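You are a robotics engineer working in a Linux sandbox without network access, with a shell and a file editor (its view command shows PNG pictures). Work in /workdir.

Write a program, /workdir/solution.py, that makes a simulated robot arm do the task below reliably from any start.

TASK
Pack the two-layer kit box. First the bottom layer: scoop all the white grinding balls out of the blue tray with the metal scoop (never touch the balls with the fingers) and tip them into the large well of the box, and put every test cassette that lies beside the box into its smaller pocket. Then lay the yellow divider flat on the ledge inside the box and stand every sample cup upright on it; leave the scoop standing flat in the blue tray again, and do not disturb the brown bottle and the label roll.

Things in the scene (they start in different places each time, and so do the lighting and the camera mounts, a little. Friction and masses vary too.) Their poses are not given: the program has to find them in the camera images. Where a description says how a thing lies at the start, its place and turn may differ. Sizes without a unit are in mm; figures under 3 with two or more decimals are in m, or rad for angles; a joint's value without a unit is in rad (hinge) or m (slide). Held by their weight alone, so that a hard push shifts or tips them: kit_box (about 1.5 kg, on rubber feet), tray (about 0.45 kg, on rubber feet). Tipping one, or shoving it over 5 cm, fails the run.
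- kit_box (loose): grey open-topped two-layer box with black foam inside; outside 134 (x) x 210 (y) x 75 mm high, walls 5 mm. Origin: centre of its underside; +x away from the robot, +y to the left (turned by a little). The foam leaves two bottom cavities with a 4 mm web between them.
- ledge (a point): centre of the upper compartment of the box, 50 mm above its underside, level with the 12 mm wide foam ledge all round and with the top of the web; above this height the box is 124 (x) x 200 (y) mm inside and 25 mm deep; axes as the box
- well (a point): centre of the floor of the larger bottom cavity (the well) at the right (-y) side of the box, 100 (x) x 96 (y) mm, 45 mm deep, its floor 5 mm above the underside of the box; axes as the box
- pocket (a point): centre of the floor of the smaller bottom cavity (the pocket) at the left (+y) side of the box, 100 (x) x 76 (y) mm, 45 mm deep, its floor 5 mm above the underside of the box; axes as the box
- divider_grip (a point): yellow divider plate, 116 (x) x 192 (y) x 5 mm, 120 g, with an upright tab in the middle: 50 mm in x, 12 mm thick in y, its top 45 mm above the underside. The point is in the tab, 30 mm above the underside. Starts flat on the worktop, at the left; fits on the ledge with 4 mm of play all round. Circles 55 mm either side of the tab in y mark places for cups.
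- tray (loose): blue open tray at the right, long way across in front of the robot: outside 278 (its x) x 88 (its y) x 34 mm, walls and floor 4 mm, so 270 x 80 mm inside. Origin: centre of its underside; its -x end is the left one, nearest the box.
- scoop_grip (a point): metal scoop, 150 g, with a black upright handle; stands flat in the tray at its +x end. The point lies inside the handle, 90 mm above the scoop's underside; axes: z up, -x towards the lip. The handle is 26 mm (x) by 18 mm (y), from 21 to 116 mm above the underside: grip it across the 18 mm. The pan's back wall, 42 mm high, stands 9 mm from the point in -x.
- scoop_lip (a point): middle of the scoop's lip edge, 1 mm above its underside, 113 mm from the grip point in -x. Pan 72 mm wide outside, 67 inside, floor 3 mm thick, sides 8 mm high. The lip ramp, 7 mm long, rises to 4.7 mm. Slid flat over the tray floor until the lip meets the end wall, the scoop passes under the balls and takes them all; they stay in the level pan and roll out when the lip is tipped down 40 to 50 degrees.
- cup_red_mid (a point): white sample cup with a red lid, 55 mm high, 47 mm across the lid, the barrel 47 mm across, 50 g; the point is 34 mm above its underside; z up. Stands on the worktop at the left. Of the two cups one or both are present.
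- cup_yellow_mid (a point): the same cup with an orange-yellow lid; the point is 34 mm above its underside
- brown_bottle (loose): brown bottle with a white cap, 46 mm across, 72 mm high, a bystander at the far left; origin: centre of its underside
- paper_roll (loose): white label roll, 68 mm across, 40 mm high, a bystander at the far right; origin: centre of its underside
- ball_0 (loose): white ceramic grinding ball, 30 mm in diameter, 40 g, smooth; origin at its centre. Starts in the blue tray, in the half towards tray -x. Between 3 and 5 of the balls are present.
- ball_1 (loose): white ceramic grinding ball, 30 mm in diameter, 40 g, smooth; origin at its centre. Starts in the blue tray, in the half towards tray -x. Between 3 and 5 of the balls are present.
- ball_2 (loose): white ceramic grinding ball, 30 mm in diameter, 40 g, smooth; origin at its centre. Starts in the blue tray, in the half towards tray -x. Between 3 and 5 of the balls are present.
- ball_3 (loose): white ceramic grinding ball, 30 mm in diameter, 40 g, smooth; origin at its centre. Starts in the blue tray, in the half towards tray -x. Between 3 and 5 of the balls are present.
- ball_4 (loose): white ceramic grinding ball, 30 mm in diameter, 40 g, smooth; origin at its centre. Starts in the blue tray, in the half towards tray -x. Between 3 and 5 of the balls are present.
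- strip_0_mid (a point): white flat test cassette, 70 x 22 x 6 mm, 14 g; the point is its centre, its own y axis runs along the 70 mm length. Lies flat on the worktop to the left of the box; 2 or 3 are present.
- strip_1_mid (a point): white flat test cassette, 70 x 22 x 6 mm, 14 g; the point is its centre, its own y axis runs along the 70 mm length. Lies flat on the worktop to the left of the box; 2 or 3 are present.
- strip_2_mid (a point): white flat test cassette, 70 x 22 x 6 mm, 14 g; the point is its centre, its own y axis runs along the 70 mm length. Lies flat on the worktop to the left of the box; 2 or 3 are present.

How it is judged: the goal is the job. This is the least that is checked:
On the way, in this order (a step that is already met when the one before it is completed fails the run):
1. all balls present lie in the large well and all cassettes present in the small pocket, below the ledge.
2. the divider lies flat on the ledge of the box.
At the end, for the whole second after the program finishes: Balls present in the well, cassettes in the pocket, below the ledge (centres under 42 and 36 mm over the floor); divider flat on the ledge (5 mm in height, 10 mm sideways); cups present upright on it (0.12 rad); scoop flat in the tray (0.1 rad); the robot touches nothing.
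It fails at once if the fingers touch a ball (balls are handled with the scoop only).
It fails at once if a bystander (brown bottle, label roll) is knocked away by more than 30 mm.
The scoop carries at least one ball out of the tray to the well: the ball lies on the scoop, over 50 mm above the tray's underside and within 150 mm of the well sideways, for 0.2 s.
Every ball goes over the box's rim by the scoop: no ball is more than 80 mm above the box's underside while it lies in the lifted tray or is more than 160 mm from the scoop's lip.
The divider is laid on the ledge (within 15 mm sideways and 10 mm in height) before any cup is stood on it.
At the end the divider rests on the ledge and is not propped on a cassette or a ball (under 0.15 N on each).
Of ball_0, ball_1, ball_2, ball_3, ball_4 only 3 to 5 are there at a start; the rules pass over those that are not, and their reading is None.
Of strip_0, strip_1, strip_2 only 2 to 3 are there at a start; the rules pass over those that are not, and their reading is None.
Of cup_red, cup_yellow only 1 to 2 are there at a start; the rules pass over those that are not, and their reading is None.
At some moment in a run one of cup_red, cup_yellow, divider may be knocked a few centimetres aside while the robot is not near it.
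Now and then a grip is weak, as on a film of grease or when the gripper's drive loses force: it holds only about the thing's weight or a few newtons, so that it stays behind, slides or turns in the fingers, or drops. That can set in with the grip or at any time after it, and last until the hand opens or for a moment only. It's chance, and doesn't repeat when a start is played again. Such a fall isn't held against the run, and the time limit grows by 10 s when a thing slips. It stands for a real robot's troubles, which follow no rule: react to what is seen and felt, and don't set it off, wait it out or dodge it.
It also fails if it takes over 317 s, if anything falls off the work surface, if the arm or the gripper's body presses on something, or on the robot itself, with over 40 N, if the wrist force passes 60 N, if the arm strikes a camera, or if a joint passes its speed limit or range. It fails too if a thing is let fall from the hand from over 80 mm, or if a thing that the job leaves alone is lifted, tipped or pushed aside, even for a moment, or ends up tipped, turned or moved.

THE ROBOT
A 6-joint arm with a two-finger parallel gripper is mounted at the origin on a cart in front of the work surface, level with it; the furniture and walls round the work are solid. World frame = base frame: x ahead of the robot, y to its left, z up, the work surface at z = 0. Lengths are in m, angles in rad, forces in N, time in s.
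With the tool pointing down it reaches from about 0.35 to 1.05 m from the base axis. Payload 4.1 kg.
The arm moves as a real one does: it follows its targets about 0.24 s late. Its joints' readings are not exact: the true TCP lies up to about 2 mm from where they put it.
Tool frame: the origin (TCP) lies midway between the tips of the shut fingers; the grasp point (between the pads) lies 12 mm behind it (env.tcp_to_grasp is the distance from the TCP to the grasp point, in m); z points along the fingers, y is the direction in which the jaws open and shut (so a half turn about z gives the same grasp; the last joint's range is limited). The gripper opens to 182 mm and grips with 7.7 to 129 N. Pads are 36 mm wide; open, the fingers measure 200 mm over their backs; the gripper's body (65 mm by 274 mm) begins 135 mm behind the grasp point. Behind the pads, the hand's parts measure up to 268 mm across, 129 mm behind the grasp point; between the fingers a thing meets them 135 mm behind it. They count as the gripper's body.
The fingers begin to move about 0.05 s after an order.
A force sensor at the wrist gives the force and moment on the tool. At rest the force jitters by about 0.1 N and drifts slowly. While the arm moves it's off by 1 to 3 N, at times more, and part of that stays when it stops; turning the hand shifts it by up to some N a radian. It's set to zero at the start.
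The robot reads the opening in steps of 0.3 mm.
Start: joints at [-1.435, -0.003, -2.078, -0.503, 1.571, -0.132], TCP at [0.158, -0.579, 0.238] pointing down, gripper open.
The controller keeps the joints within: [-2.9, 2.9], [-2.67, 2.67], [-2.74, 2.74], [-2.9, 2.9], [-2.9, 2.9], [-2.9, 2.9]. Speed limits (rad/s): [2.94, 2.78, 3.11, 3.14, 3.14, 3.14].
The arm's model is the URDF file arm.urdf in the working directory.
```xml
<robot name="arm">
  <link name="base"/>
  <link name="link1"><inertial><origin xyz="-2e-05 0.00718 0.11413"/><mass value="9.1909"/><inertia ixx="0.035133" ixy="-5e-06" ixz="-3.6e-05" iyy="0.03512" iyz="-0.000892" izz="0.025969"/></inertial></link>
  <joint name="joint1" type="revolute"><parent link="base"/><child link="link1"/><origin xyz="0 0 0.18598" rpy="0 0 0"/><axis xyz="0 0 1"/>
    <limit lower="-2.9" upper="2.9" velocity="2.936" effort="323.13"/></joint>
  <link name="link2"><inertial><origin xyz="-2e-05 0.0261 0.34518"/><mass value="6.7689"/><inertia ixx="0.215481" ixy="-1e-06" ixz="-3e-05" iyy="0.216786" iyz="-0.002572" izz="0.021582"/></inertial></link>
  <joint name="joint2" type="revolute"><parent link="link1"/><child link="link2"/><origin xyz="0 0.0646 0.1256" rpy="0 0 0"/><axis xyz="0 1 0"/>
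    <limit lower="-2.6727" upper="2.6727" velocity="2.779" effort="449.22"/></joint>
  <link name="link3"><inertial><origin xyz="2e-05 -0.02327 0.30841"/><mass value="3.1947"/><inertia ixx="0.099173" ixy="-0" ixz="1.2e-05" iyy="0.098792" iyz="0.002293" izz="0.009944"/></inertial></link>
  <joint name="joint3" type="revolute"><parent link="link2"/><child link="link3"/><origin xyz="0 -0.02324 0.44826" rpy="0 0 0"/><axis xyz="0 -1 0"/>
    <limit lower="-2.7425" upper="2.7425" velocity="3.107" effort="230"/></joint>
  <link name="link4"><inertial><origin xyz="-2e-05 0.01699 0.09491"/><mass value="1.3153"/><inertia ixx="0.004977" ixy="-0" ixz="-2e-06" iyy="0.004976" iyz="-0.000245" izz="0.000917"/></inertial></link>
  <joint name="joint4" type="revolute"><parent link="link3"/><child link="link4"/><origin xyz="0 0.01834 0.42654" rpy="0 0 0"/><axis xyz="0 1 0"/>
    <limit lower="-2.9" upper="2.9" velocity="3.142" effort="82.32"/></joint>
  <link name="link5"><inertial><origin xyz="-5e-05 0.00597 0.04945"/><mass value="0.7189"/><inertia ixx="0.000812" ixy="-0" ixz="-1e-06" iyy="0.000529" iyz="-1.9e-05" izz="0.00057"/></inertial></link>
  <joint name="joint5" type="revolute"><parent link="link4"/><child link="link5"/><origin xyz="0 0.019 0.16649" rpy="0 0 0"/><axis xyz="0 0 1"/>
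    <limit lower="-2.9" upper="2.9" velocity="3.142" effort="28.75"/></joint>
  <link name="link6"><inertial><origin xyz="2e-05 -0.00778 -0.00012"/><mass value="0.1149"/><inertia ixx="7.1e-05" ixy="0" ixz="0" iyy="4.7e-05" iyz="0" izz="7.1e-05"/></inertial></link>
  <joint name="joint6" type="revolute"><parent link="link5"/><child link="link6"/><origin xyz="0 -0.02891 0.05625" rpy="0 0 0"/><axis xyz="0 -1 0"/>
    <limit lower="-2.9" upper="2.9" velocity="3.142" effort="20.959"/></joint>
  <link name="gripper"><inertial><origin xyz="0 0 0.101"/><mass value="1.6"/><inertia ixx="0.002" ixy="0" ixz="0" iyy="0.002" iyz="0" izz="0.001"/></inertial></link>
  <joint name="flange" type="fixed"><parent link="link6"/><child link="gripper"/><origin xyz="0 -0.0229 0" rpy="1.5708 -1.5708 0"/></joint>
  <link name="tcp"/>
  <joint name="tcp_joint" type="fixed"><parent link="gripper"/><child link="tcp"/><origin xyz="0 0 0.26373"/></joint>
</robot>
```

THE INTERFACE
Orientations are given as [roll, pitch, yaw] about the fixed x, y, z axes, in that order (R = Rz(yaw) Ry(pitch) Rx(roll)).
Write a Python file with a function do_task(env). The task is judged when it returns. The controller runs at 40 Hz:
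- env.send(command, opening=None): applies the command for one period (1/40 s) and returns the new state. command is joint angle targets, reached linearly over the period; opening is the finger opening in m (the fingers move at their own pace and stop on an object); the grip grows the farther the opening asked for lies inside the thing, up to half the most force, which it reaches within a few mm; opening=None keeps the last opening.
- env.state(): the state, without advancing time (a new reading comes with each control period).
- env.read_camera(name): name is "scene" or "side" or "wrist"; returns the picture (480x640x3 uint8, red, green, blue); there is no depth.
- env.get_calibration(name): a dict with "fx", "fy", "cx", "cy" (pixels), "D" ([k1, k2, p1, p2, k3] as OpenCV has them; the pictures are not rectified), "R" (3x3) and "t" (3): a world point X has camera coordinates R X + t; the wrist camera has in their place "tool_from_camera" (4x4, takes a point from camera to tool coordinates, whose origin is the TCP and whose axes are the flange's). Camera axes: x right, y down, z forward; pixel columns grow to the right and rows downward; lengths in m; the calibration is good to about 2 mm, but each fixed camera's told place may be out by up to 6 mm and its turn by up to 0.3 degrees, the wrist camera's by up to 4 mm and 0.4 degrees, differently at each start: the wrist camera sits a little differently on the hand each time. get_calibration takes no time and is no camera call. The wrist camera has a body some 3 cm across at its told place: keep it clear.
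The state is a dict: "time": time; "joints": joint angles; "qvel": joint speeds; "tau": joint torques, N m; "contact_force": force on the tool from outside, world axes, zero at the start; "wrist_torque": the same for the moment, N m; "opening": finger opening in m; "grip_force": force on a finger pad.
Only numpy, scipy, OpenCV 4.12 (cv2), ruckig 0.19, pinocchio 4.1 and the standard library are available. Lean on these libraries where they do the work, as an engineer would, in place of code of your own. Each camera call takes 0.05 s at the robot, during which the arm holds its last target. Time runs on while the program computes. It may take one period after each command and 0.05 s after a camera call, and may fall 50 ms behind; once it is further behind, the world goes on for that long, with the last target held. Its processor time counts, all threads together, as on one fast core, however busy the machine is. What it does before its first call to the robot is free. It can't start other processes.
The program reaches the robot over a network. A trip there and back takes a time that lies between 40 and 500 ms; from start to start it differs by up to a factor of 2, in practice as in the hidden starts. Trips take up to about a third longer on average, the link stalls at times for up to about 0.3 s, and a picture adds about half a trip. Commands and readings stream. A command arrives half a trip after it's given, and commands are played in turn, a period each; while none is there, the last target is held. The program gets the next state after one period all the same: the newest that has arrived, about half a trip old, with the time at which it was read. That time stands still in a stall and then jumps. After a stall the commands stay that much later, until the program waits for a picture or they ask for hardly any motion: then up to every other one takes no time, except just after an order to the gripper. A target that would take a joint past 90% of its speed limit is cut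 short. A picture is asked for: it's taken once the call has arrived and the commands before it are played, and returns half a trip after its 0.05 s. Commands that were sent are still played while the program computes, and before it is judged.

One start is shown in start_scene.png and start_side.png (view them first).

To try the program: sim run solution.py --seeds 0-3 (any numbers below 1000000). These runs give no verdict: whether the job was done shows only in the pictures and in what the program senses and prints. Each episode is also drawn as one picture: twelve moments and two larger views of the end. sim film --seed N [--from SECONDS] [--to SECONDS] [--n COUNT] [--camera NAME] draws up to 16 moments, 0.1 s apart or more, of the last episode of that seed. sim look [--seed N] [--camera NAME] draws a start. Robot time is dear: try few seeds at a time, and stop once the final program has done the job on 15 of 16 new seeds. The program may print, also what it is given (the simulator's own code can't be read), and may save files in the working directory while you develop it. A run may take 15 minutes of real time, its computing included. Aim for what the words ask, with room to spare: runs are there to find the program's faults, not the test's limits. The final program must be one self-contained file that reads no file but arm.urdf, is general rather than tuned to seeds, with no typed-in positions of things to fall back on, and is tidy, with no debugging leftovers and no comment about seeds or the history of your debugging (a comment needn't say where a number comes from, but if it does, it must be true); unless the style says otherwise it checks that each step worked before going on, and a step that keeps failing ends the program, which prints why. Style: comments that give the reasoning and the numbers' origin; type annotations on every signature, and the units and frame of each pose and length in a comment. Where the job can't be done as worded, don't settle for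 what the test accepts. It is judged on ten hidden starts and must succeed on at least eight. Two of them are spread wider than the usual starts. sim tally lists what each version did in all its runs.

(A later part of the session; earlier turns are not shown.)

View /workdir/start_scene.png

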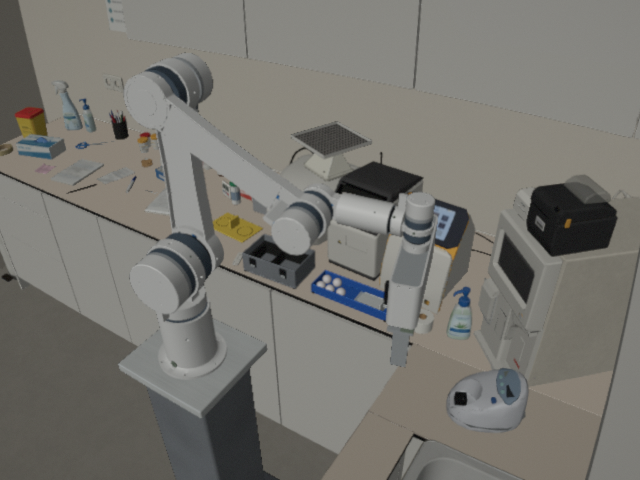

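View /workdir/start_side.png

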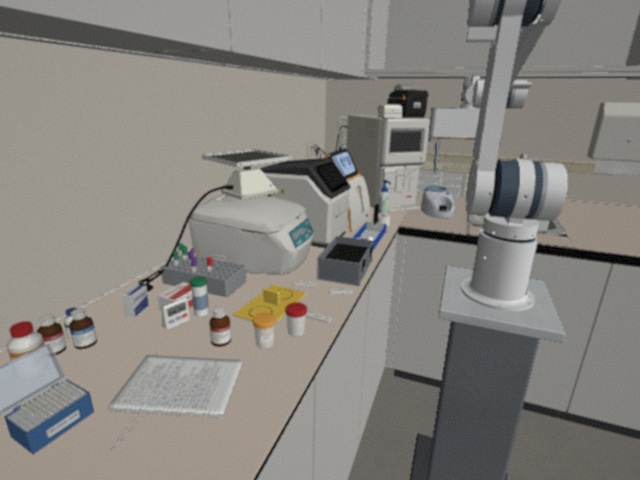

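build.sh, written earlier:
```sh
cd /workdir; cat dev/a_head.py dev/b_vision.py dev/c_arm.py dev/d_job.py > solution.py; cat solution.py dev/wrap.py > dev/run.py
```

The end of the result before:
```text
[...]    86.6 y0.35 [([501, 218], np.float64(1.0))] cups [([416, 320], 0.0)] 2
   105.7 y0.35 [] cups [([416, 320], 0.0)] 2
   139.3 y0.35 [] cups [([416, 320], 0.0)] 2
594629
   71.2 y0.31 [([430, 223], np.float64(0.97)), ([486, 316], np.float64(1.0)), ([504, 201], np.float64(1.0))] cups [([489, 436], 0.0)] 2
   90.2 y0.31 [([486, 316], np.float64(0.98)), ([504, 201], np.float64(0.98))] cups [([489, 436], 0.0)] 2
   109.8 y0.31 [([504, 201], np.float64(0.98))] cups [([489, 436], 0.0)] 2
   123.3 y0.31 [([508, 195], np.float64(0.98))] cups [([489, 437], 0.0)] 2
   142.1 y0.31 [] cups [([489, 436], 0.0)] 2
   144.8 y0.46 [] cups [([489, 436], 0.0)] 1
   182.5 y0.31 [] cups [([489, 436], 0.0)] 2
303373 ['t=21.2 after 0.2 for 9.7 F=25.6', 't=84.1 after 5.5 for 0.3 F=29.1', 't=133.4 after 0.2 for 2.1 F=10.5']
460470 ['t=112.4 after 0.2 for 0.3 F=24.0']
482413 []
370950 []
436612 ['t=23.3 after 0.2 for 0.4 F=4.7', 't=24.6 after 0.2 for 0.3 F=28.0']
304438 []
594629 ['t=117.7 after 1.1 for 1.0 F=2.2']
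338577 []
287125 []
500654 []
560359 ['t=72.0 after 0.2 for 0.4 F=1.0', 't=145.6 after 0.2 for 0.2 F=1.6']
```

```bash
cd /workdir; sim run solution.py --seeds 108,110-114
```

```text
seed 108: ran (177.47 s, 3.0 s of it while the program computed)
  peaks (forces smoothed over 0.04 s; joint_speed as a share of its limit): {'wrist_N': 3.6, 'joint_speed': 0.51}
  printed:
     15.8 s  finding the box and the tray: done
     67.3 s  scooping the balls: done
    116.5 s  packing the cassettes: done
    146.3 s  laying the divider: done
    176.1 s  standing the cups: done
seed 110: ran (252.1 s, 4.05 s of it while the program computed)
  peaks (forces smoothed over 0.04 s; joint_speed as a share of its limit): {'wrist_N': 3.32, 'joint_speed': 0.51}
  printed:
     16.6 s  finding the box and the tray: done
     69.7 s  scooping the balls: done
    139.4 s  packing the cassettes: done
    169.8 s  laying the divider: done
    184.1 s  standing the cups: the grip is too weak to carry it
    250.7 s  standing the cups: done
seed 111: ran (165.69 s, 2.55 s of it while the program computed)
  peaks (forces smoothed over 0.04 s; joint_speed as a share of its limit): {'wrist_N': 4.17, 'joint_speed': 0.51}
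  printed:
     15.0 s  finding the box and the tray: done
     64.8 s  scooping the balls: done
    112.2 s  packing the cassettes: done
    138.6 s  laying the divider: done
    164.3 s  standing the cups: done
seed 112: ran (168.72 s, 2.9 s of it while the program computed)
  peaks (forces smoothed over 0.04 s; joint_speed as a share of its limit): {'wrist_N': 4.17, 'joint_speed': 0.51}
  printed:
     14.8 s  finding the box and the tray: done
     62.7 s  scooping the balls: done
    109.2 s  packing the cassettes: done
    138.1 s  laying the divider: done
    167.4 s  standing the cups: done
seed 113: ran (209.07 s, 3.34 s of it while the program computed)
  peaks (forces smoothed over 0.04 s; joint_speed as a share of its limit): {'wrist_N': 4.43, 'joint_speed': 0.51}
  printed:
     15.0 s  finding the box and the tray: done
     64.2 s  scooping the balls: done
    129.8 s  packing the cassettes: done
    The grip has only 6 N; gripping again
    The grip has only 35 N; gripping again
    159.2 s  laying the divider: done
    207.7 s  standing the cups: done
seed 114: ran (166.27 s, 2.06 s of it while the program computed)
  peaks (forces smoothed over 0.04 s; joint_speed as a share of its limit): {'wrist_N': 3.37, 'joint_speed': 0.51}
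  printed:
     15.0 s  finding the box and the tray: done
     65.0 s  scooping the balls: done
    111.6 s  packing the cassettes: done
    139.5 s  laying the divider: done
    164.9 s  standing the cups: done
seed 108 drawn, picture: /workdir/pics/film_41_108.png
seed 110 drawn, picture: /workdir/pics/film_41_110.png
seed 111 drawn, picture: /workdir/pics/film_41_111.png
seed 112 drawn, picture: /workdir/pics/film_41_112.png
seed 113 drawn, picture: /workdir/pics/film_41_113.png
seed 114 drawn, picture: /workdir/pics/film_41_114.png
6 run
```

```bash
cd /workdir; cat > dev/chk.py <<'E'
import sys,subprocess,glob,re,cv2,numpy as np,os
rows=[]
for a in sys.argv[1:]:
    s,tb,tc=a.split(':')
    def shot(t):
        o=subprocess.run(f'sim film --seed {s} --from {t} --to {t+0.1} --n 1 --camera wrist',shell=True,capture_output=True,text=True).stdout
        im=cv2.imread(re.search(r'/\S+png',o).group(0));return im
    f=cv2.imread(max(glob.glob(f'pics/film_*_{s}.png'),key=os.path.getmtime))
    ims=[shot(16.5),shot(float(tb)+2.6),shot(float(tc)-.2)]
    ims=[i[:i.shape[0],:int(i.shape[0]*4/3)] for i in ims]+[f[675:,:600],f[675:,600:]]
    r=np.hstack([cv2.resize(i,(384,288),interpolation=cv2.INTER_AREA) for i in ims]);cv2.putText(r,s,(5,280),0,1,(0,255,0),2);rows.append(r)
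cv2.imwrite('dev/z.png',np.vstack(rows))
E
python dev/chk.py 108:67.3:116.5 110:69.7:139.4 111:64.8:112.2 112:62.7:109.2 113:64.2:129.8 114:65:111.6
```

View /workdir/dev/z.png

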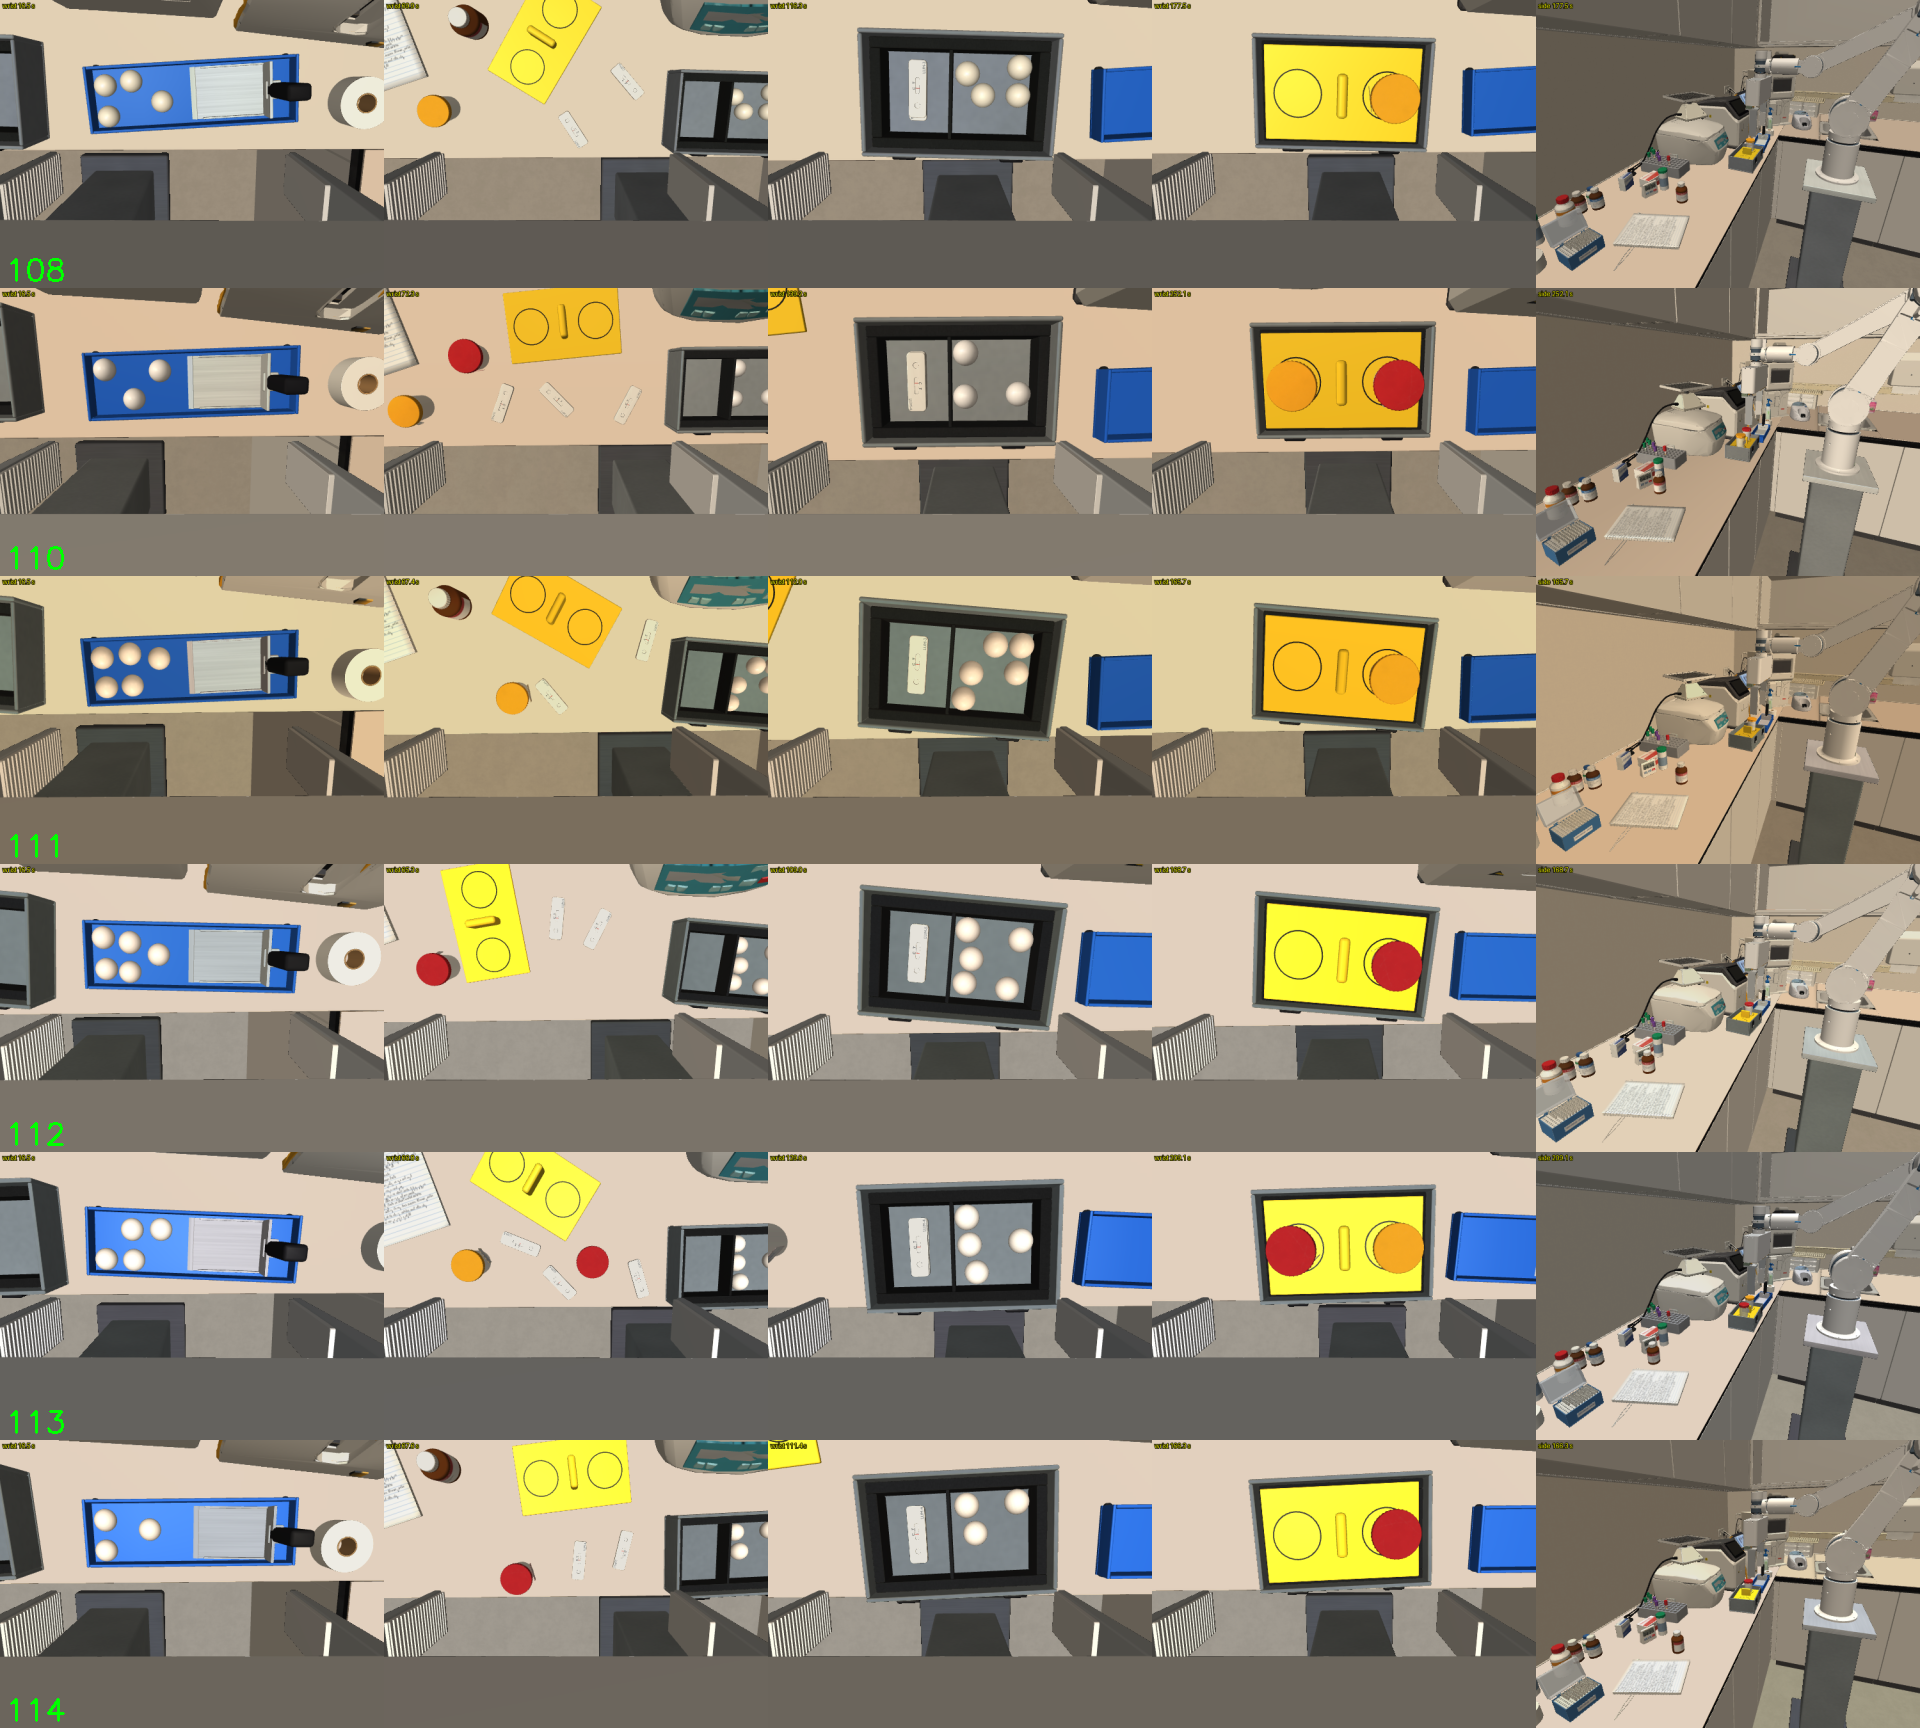

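```bash
cd /workdir; sim film --seed 110 --from 180.5 --to 188 --n 16 --camera wrist; sim film --seed 103 --from 180.5 --to 188 --n 16 --camera wrist;  sim run solution.py --seeds 115-119
```

```text
picture: /workdir/pics/part_26_110.png
picture: /workdir/pics/part_27_103.png
seed 115: ran (212.25 s, 2.65 s of it while the program computed)
  peaks (forces smoothed over 0.04 s; joint_speed as a share of its limit): {'wrist_N': 3.93, 'joint_speed': 0.51}
  printed:
     15.2 s  finding the box and the tray: done
     65.0 s  scooping the balls: done
    The grip has only 1 N; gripping again
    131.4 s  packing the cassettes: done
    158.9 s  laying the divider: done
    210.9 s  standing the cups: done
seed 116: ran (171.13 s, 1.92 s of it while the program computed)
  peaks (forces smoothed over 0.04 s; joint_speed as a share of its limit): {'wrist_N': 3.66, 'joint_speed': 0.51}
  printed:
     15.1 s  finding the box and the tray: done
     64.6 s  scooping the balls: done
    112.1 s  packing the cassettes: done
    143.0 s  laying the divider: done
    169.8 s  standing the cups: done
seed 117: ran (167.68 s, 2.22 s of it while the program computed)
  peaks (forces smoothed over 0.04 s; joint_speed as a share of its limit): {'wrist_N': 3.39, 'joint_speed': 0.65}
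  printed:
     15.6 s  finding the box and the tray: done
     65.8 s  scooping the balls: done
    112.6 s  packing the cassettes: done
    140.5 s  laying the divider: done
    166.3 s  standing the cups: done
seed 118: ran (192.95 s, 2.55 s of it while the program computed)
  peaks (forces smoothed over 0.04 s; joint_speed as a share of its limit): {'wrist_N': 4.21, 'joint_speed': 0.56}
  printed:
     16.1 s  finding the box and the tray: done
     65.9 s  scooping the balls: done
    134.9 s  packing the cassettes: done
    164.2 s  laying the divider: done
    191.6 s  standing the cups: done
seed 119: ran (125.64 s, 1.76 s of it while the program computed)
  peaks (forces smoothed over 0.04 s; joint_speed as a share of its limit): {'wrist_N': 4.02, 'joint_speed': 0.51}
  printed:
     15.7 s  finding the box and the tray: done
     67.6 s  scooping the balls: done
    The grip has only 1 N; gripping again
    119.0 s  packing the cassettes: done
    121.3 s  laying the divider: there is no room for the hand
    123.0 s  laying the divider: there is no room for the hand
    123.7 s  laying the divider: there is no room for the hand
    124.2 s  laying the divider: there is no room for the hand
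    Stopped: laying the divider failed 4 times
seed 115 drawn, picture: /workdir/pics/film_46_115.png
seed 116 drawn, picture: /workdir/pics/film_46_116.png
seed 117 drawn, picture: /workdir/pics/film_46_117.png
seed 118 drawn, picture: /workdir/pics/film_46_118.png
seed 119 drawn, picture: /workdir/pics/film_46_119.png
5 run
```

```bash
cd /workdir; python dev/chk.py 115:65:131.4 116:64.6:112.1 117:65.8:112.6 118:65.9:134.9 119:67.6:119
```

View /workdir/dev/z.png

View /workdir/pics/film_46_119.png

View /workdir/pics/part_26_110.png

View /workdir/pics/part_27_103.png

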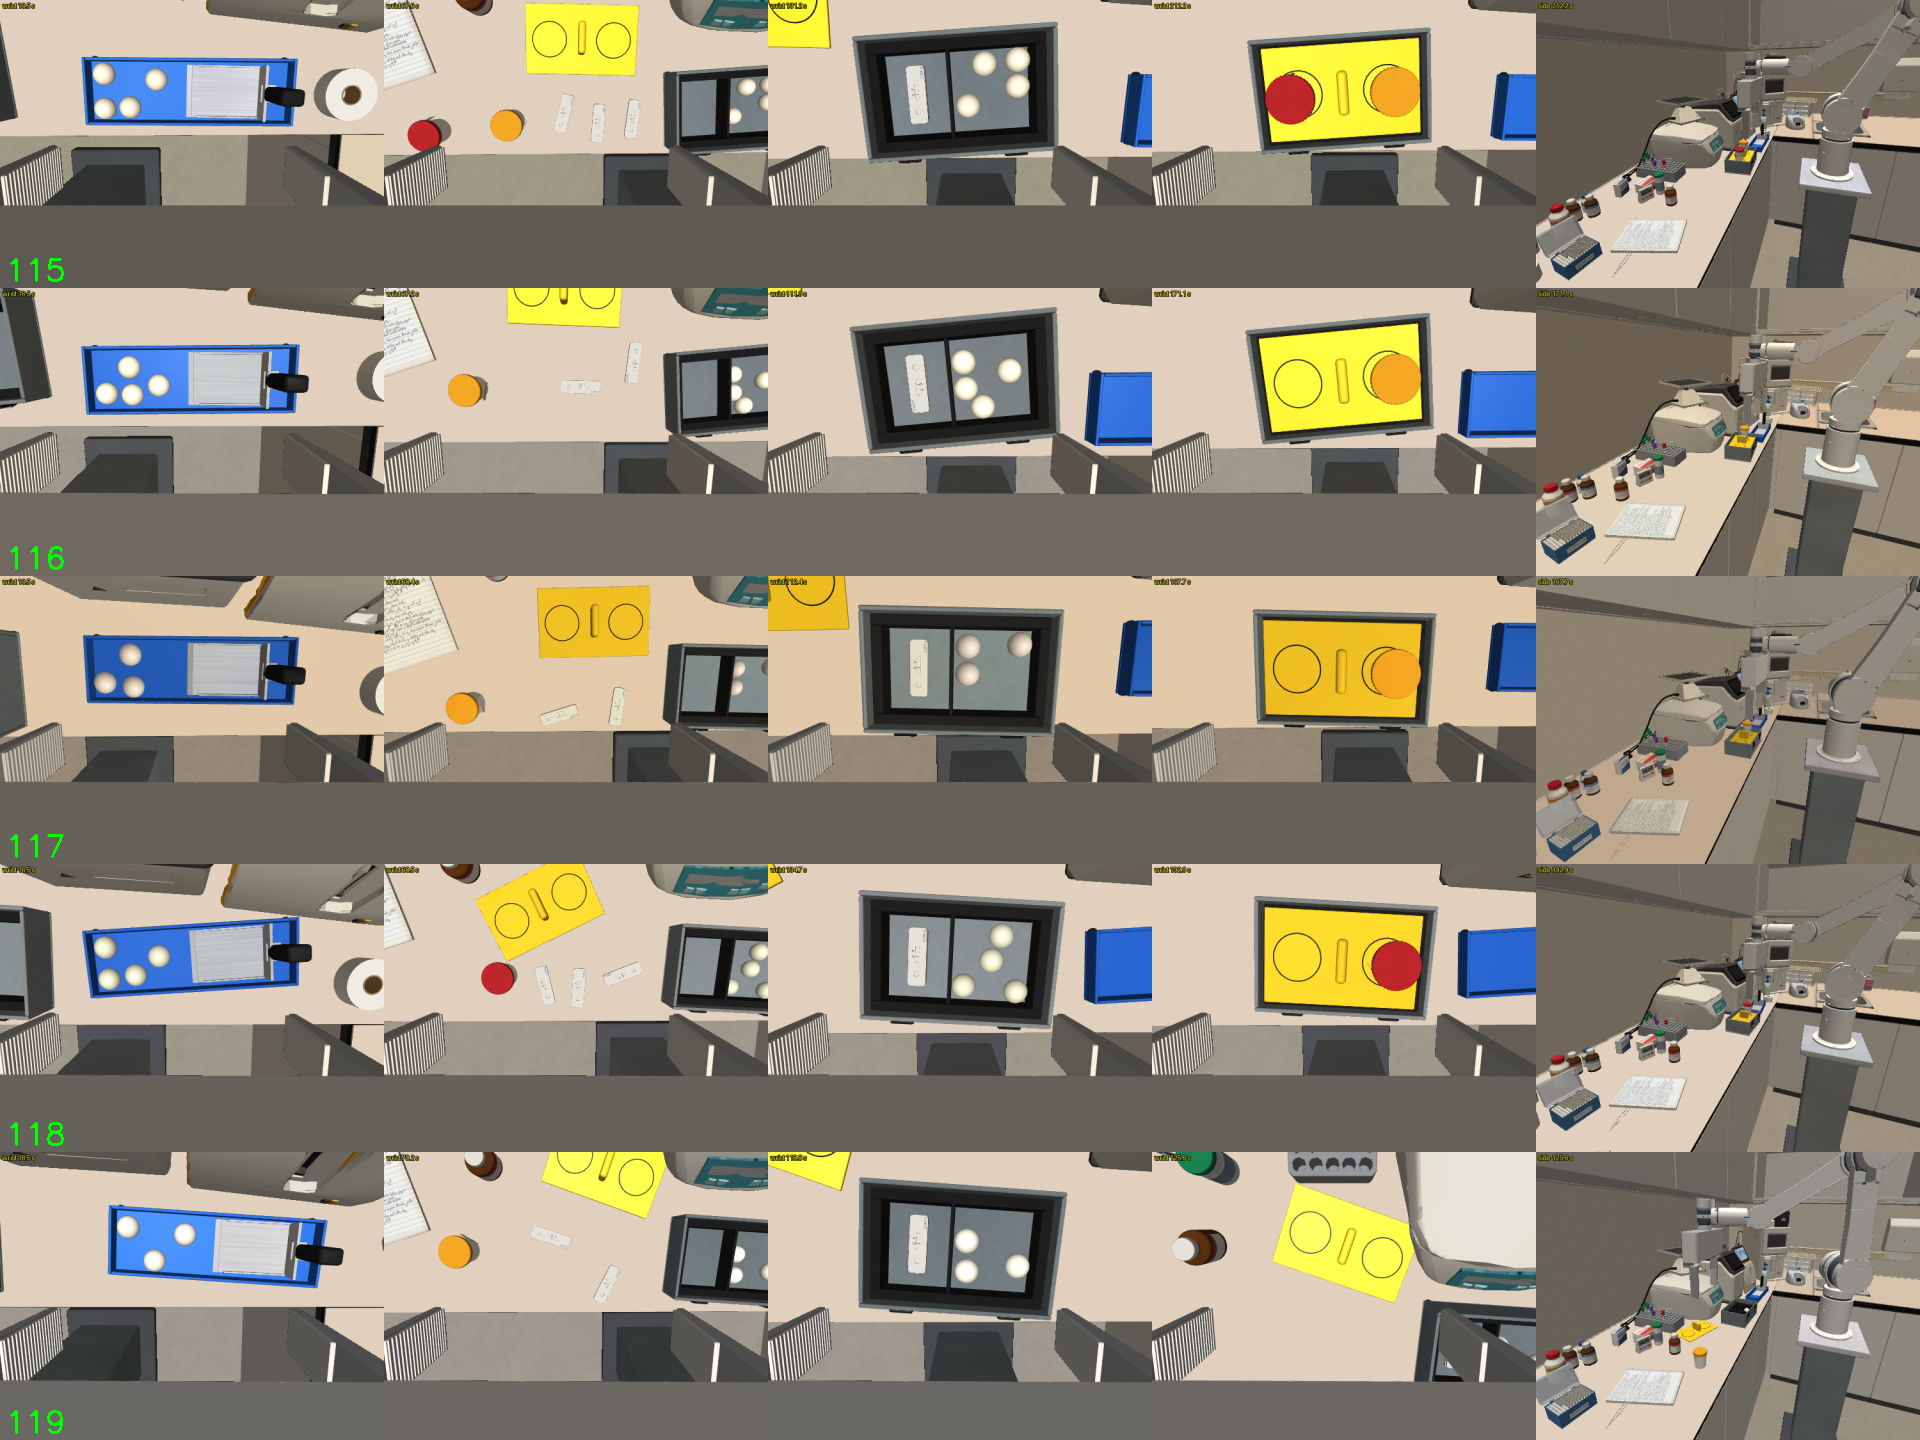

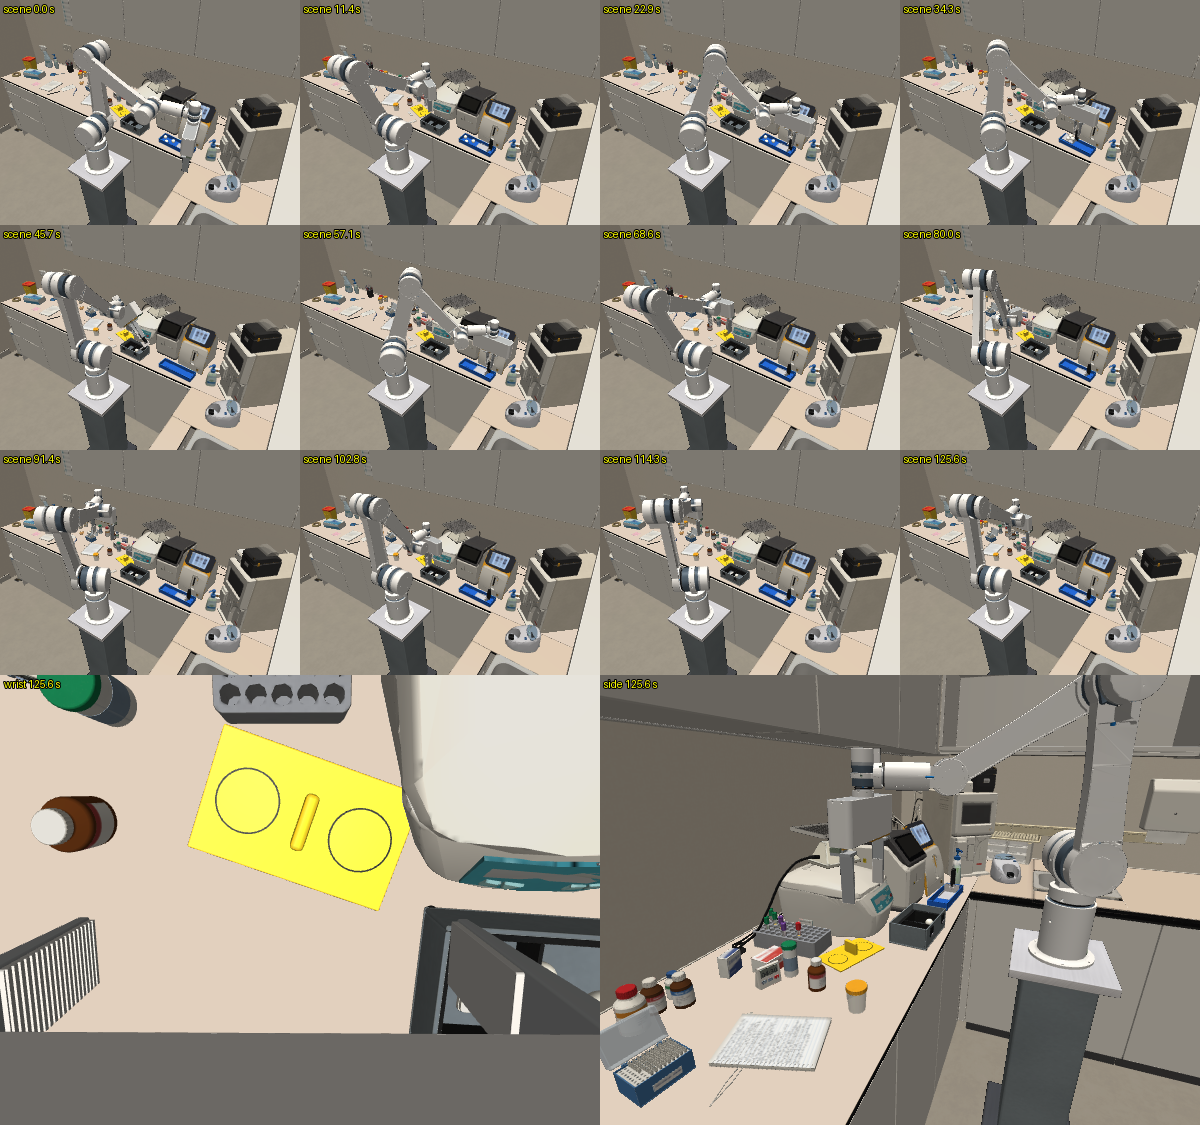

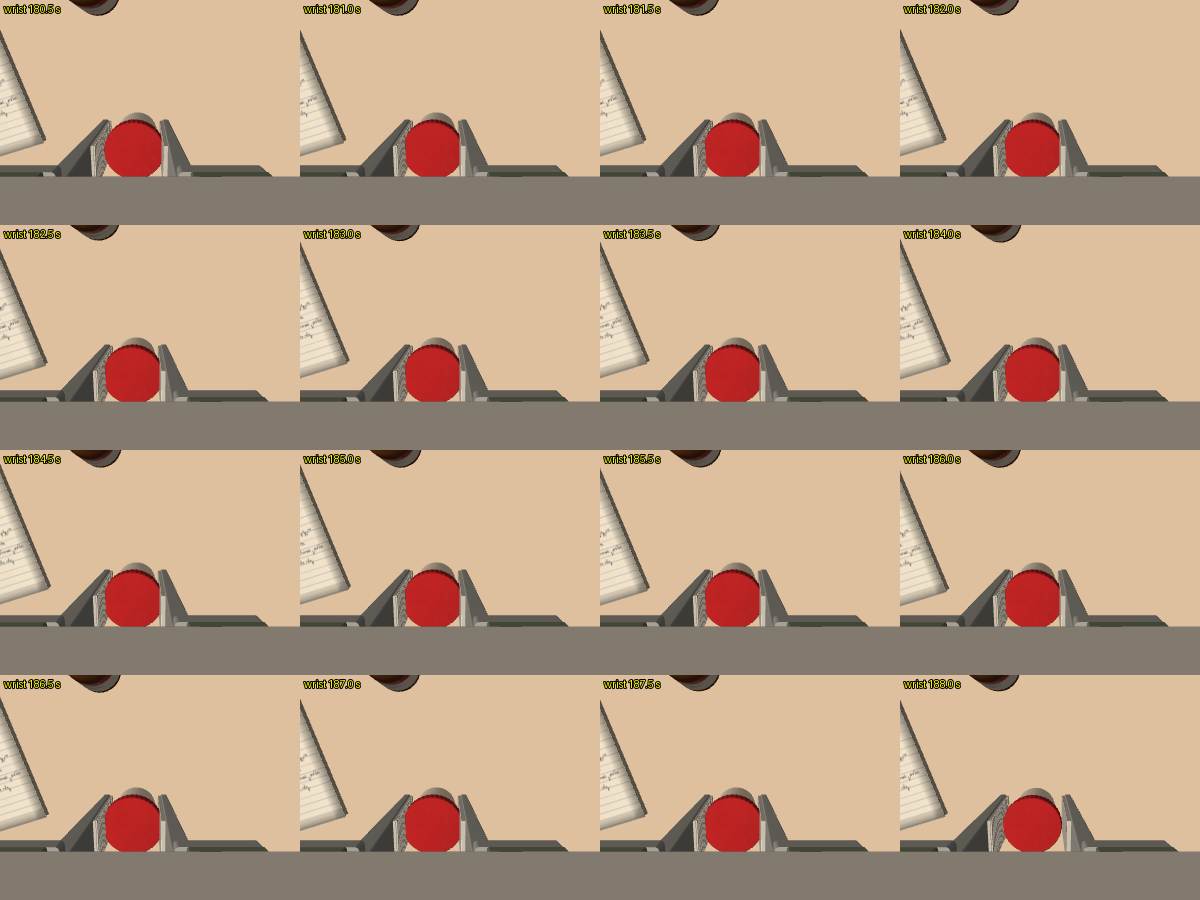

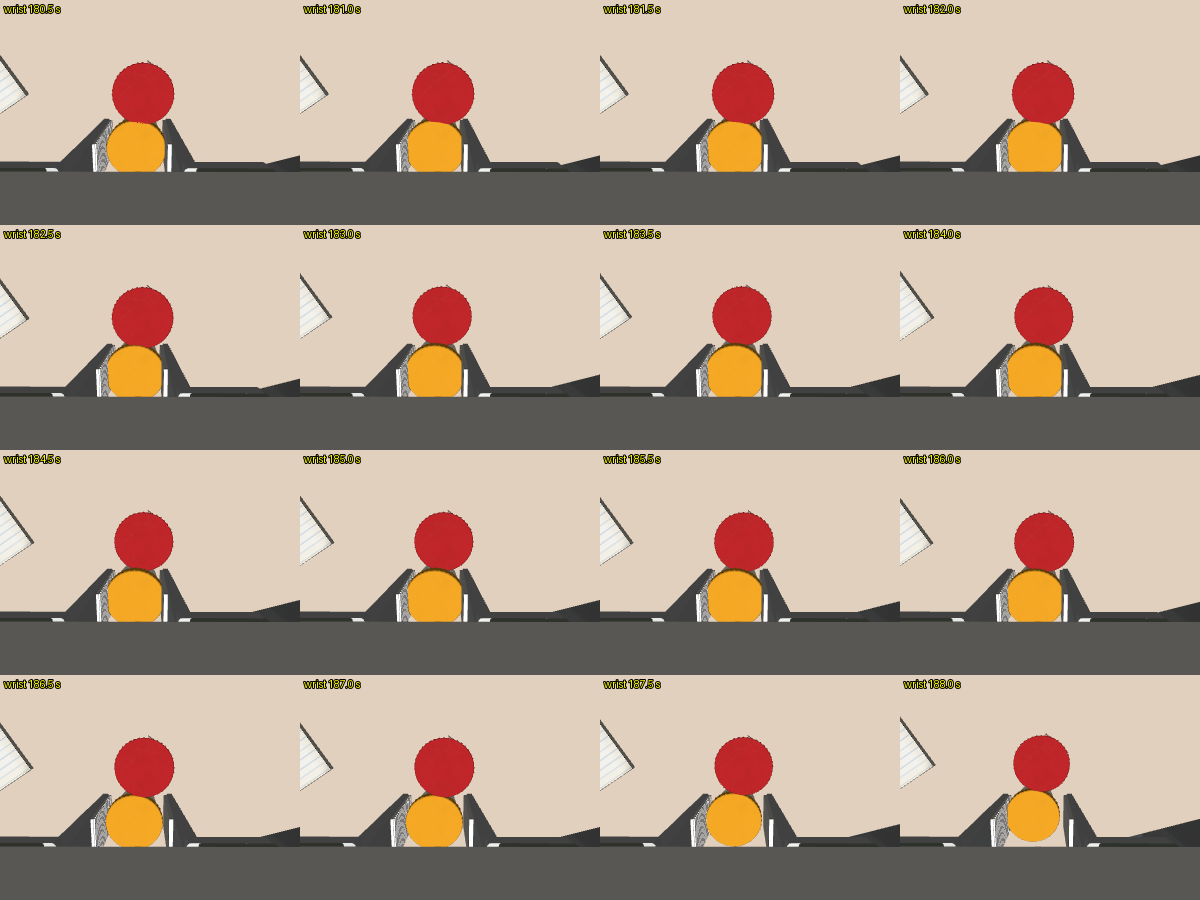

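```bash
cd /workdir; python - <<'E'
import sys
sys.path.insert(0,'/workdir/dev'); from ed import Ed
Ed('d_job.py').r("""    body = footprint(tool, rectangle(BODY_SIZE))
    return min((gap(body, shape) for shape, top in INSTRUMENTS if tool[2, 3] + BODY_BEHIND_TCP < top + 0.015),
               default=1.0)
""","""    underside = transform(tool, np.c_[rectangle(BODY_SIZE), np.full(4, -BODY_BEHIND_TCP)])
    return min((gap(underside[:, :2], shape) for shape, top in INSTRUMENTS if underside[:, 2].min() < top + 0.015),
               default=1.0)
""").r('''    """Grips on the tab, 20 mm up: across it, or end to end where the hand's body would meet the centrifuge."""
    for turn, width, cost in ((0.0, TAB_SIZE[1], 0.0), (np.pi / 2, TAB_SIZE[0], 0.1)):
        yaw = half_turn_towards(heading(divider) + turn, 0.0) - heading(divider)
        yield Grip(divider, divider @ hand_down(0, 0, 0.020, yaw), width + 0.024, width, cost)
''','''    """Grips on the tab, the fingertips 20 mm up; the plain one, upright across the tab, comes first.

    The others keep the hand's body off the centrifuge: end to end, or leaning 15 degrees towards the robot
    or the left. Leaning about the jaws' axis leaves the pads flat on the tab and moves the body by 38 mm.
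    """
    for lean, (turn, width) in product(np.radians([0, 15]), ((0.0, TAB_SIZE[1]), (-np.pi / 2, TAB_SIZE[0]))):
        yaw = heading(divider) + turn
        tips = divider @ frame(0, 0, 0.020 + PAD_WIDTH / 2 * np.sin(lean), turn, -lean)
        tool = tips @ hand_down(0, 0, 0, half_turn_towards(yaw, 0.0) - yaw)
        yield Grip(divider, tool, width + 0.024, width, (0.1 if turn else 0.0) + (0.3 if lean else 0.0))
''').w()
E
sh dev/build.sh; python -m pyflakes solution.py; cat > dev/t.py <<'E'
from off import *
print('divider: worst-case best gap (mm) over yaw, rows x, cols y; poses overlapping the centrifuge by >15 mm skipped')
for x in np.arange(.54,.69,.02):
    row=[]
    for y in np.arange(.22,.36,.02):
        w=999
        for a in np.radians(np.arange(-90,90,5)):
            d=frame(x,y,0,a)
            if gap(footprint(d,rectangle(DIVIDER_SIZE)),CENTRIFUGE)<-.015: continue
            w=min(w,max(body_gap(g.tool) for g in divider_grips(d))*1e3)
        row.append(int(w))
    print(round(x,2),row)
print('cassette')
box=footprint(frame(.46,.0),rectangle(BOX_SIZE))
for x in np.arange(.50,.63,.02):
    row=[]
    for y in np.arange(.14,.26,.02):
        w=[]
        for a in np.radians(np.arange(-90,90,10)):
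            d=frame(x,y,0,a);f=footprint(d,rectangle(CASSETTE_SIZE))
            if gap(f,CENTRIFUGE)<0 or gap(f,box)<.005: continue
            w.append(max(room(g,[box]) for g in cassette_grips(d)))
        row.append('%d/%d'%(sum(np.array(w)<=0),len(w)))
    print(round(x,2),row)
for g in divider_grips(frame(.625,.285,0,np.radians(-19))): print(P(g.tool),g.tool[:3,2],body_gap(g.tool),body_gap(frame(.46,0,.05)@relative(g.thing,g.tool)))
E
python dev/t.py; sim run dev/run.py --seeds 119
```

```text
divider: worst-case best gap (mm) over yaw, rows x, cols y; poses overlapping the centrifuge by >15 mm skipped
0.54 [49, 44, 63, 72, 74, 80, 93]
0.56 [53, 53, 51, 52, 54, 71, 85]
0.58 [49, 51, 31, 32, 47, 58, 78]
0.6 [999, 50, 11, 24, 37, 52, 66]
0.62 [999, 50, 7, 15, 25, 45, 58]
0.64 [999, 999, 5, 3, 19, 33, 53]
0.66 [999, 999, 4, -7, 12, 26, 42]
0.68 [999, 999, 51, 0, 1, 21, 41]
cassette
0.5 ['0/7', '0/18', '0/18', '0/18', '0/18', '0/18']
0.52 ['0/9', '0/18', '0/18', '0/18', '0/18', '0/18']
0.54 ['2/12', '0/18', '0/18', '0/18', '0/18', '0/18']
0.56 ['6/11', '2/17', '0/18', '0/18', '0/18', '0/18']
0.58 ['2/2', '5/5', '3/8', '0/18', '0/18', '0/18']
0.6 ['0/0', '0/0', '1/1', '3/7', '0/18', '0/18']
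0.62 ['0/0', '0/0', '0/0', '2/2', '2/9', '0/18']
[ 625.  285.   20. -180.    0.  -19.] [ 0.  0. -1.] -0.01625647922187079 0.05249999999999999
[625. 285.  20. 180.  -0.  71.] [ 0.  0. -1.] 0.0019007890303688602 0.08250000000000002
[625.  285.   24.7 180.  -15.  -19. ] [ 0.245 -0.084 -0.966] 0.02223995385941241 0.09165381027567587
[ 625.   285.    24.7 -180.    15.    71. ] [-0.084 -0.245 -0.966] 0.03781137861162029 0.12165381027567583
seed 119: ran (188.91 s, 2.76 s of it while the program computed)
  peaks (forces smoothed over 0.04 s; joint_speed as a share of its limit): {'wrist_N': 22.75, 'joint_speed': 0.51}
  printed:
    tag 187704
        survey 15.7 ([470.9, 38.3, 0.0, 0.0, 0.0, -3.9], [461.9, -363.1, 0.0, 0.0, 0.0, -93.7], [-1.6, -5.8, 2.3, 0.1, 0.1, -0.1])
     15.7 s  finding the box and the tray: done
        look_at_scoop 17.5 ([112.5, 2.9, 4.0, -0.0, -0.0, 0.9], 3)
        take 23.5 ([451.5, -475.4, 79.0, -180.0, 0.0, -2.8], 50, 0.0, 25.7)
        seen_hold 23.8 [-0.6, -1.4, -0.0, 0.0, 0.0, -0.8]
        seen_hold 31.9 [-0.0, 1.3, -0.0, 0.0, 0.0, 0.7]
        seen_hold 31.9 [-0.0, 0.0, 0.0, 0.0, 0.0, 0.0]
        seen_hold 33.7 [0.0, 0.0, -0.3, 0.0, 0.0, 0.0]
        touch_down 40.9 None
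        seen_hold 52.9 [0.0, 0.0, -1.1, -0.0, 0.0, 0.0]
        touch_down 59.6 None
        look_at_scoop 64.0 ([98.2, -0.3, 4.0, -0.0, -0.0, 0.0], 0)
     67.7 s  scooping the balls: done
        take 77.3 ([508.4, 348.5, 2.3, 180.0, -0.0, 72.3], 34, 0.0, 21.2)
        take 96.9 ([424.7, 248.4, 2.3, -180.0, 0.0, -26.3], 34, 0.0, 21.2)
    116.8 s  packing the cassettes: done
        is_on_ledge 119.3 [140.3, 225.7, 0.0, 0.0, 0.0, -15.1]
        take 126.6 ([626.3, 254.2, 24.7, -180.0, -15.0, -19.1], 36, 0.3, 11.7)
        seen_hold 127.0 [1.4, 0.4, 0.0, 0.0, 0.0, -0.2]
        seen_hold 127.0 [-0.0, -0.0, -0.5, 0.0, -0.0, 0.0]
    129.0 s  laying the divider: the hand bumped into something
        touch_down 129.6 0.9
        is_on_ledge 137.1 [140.6, 226.9, 0.0, 0.0, 0.0, -15.3]
        take 144.1 ([626.7, 255.3, 24.7, -180.0, -15.0, -19.2], 36, 0.3, 11.7)
        seen_hold 144.5 [1.3, 0.4, -0.0, 0.0, 0.0, -0.2]
        seen_hold 144.5 [0.0, 0.0, -0.5, 0.0, 0.0, 0.0]
    146.8 s  laying the divider: the hand bumped into something
        touch_down 147.3 1.2
        is_on_ledge 154.7 [140.8, 228.2, 0.0, 0.0, 0.0, -15.4]
        take 163.3 ([627.0, 256.7, 24.7, 180.0, -15.0, -19.4], 36, 0.3, 11.7)
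        seen_hold 163.6 [1.3, 0.4, -0.0, 0.0, 0.0, -0.1]
        seen_hold 163.6 [-0.0, 0.0, -0.5, 0.0, 0.0, 0.0]
    165.6 s  laying the divider: the hand bumped into something
        touch_down 166.2 1.1
        is_on_ledge 173.5 [141.1, 229.5, 0.0, 0.0, 0.0, -15.5]
        take 182.0 ([627.4, 258.0, 24.7, -180.0, -15.0, -19.4], 36, 0.3, 11.7)
        seen_hold 182.3 [1.3, 0.4, -0.0, 0.0, 0.0, -0.1]
        seen_hold 182.3 [-0.0, 0.0, -0.6, 0.0, -0.0, 0.0]
    184.3 s  laying the divider: the hand bumped into something
        touch_down 184.9 1.3
    Stopped: laying the divider failed 4 times
seed 119 drawn, picture: /workdir/pics/film_47_119.png
1 run
```

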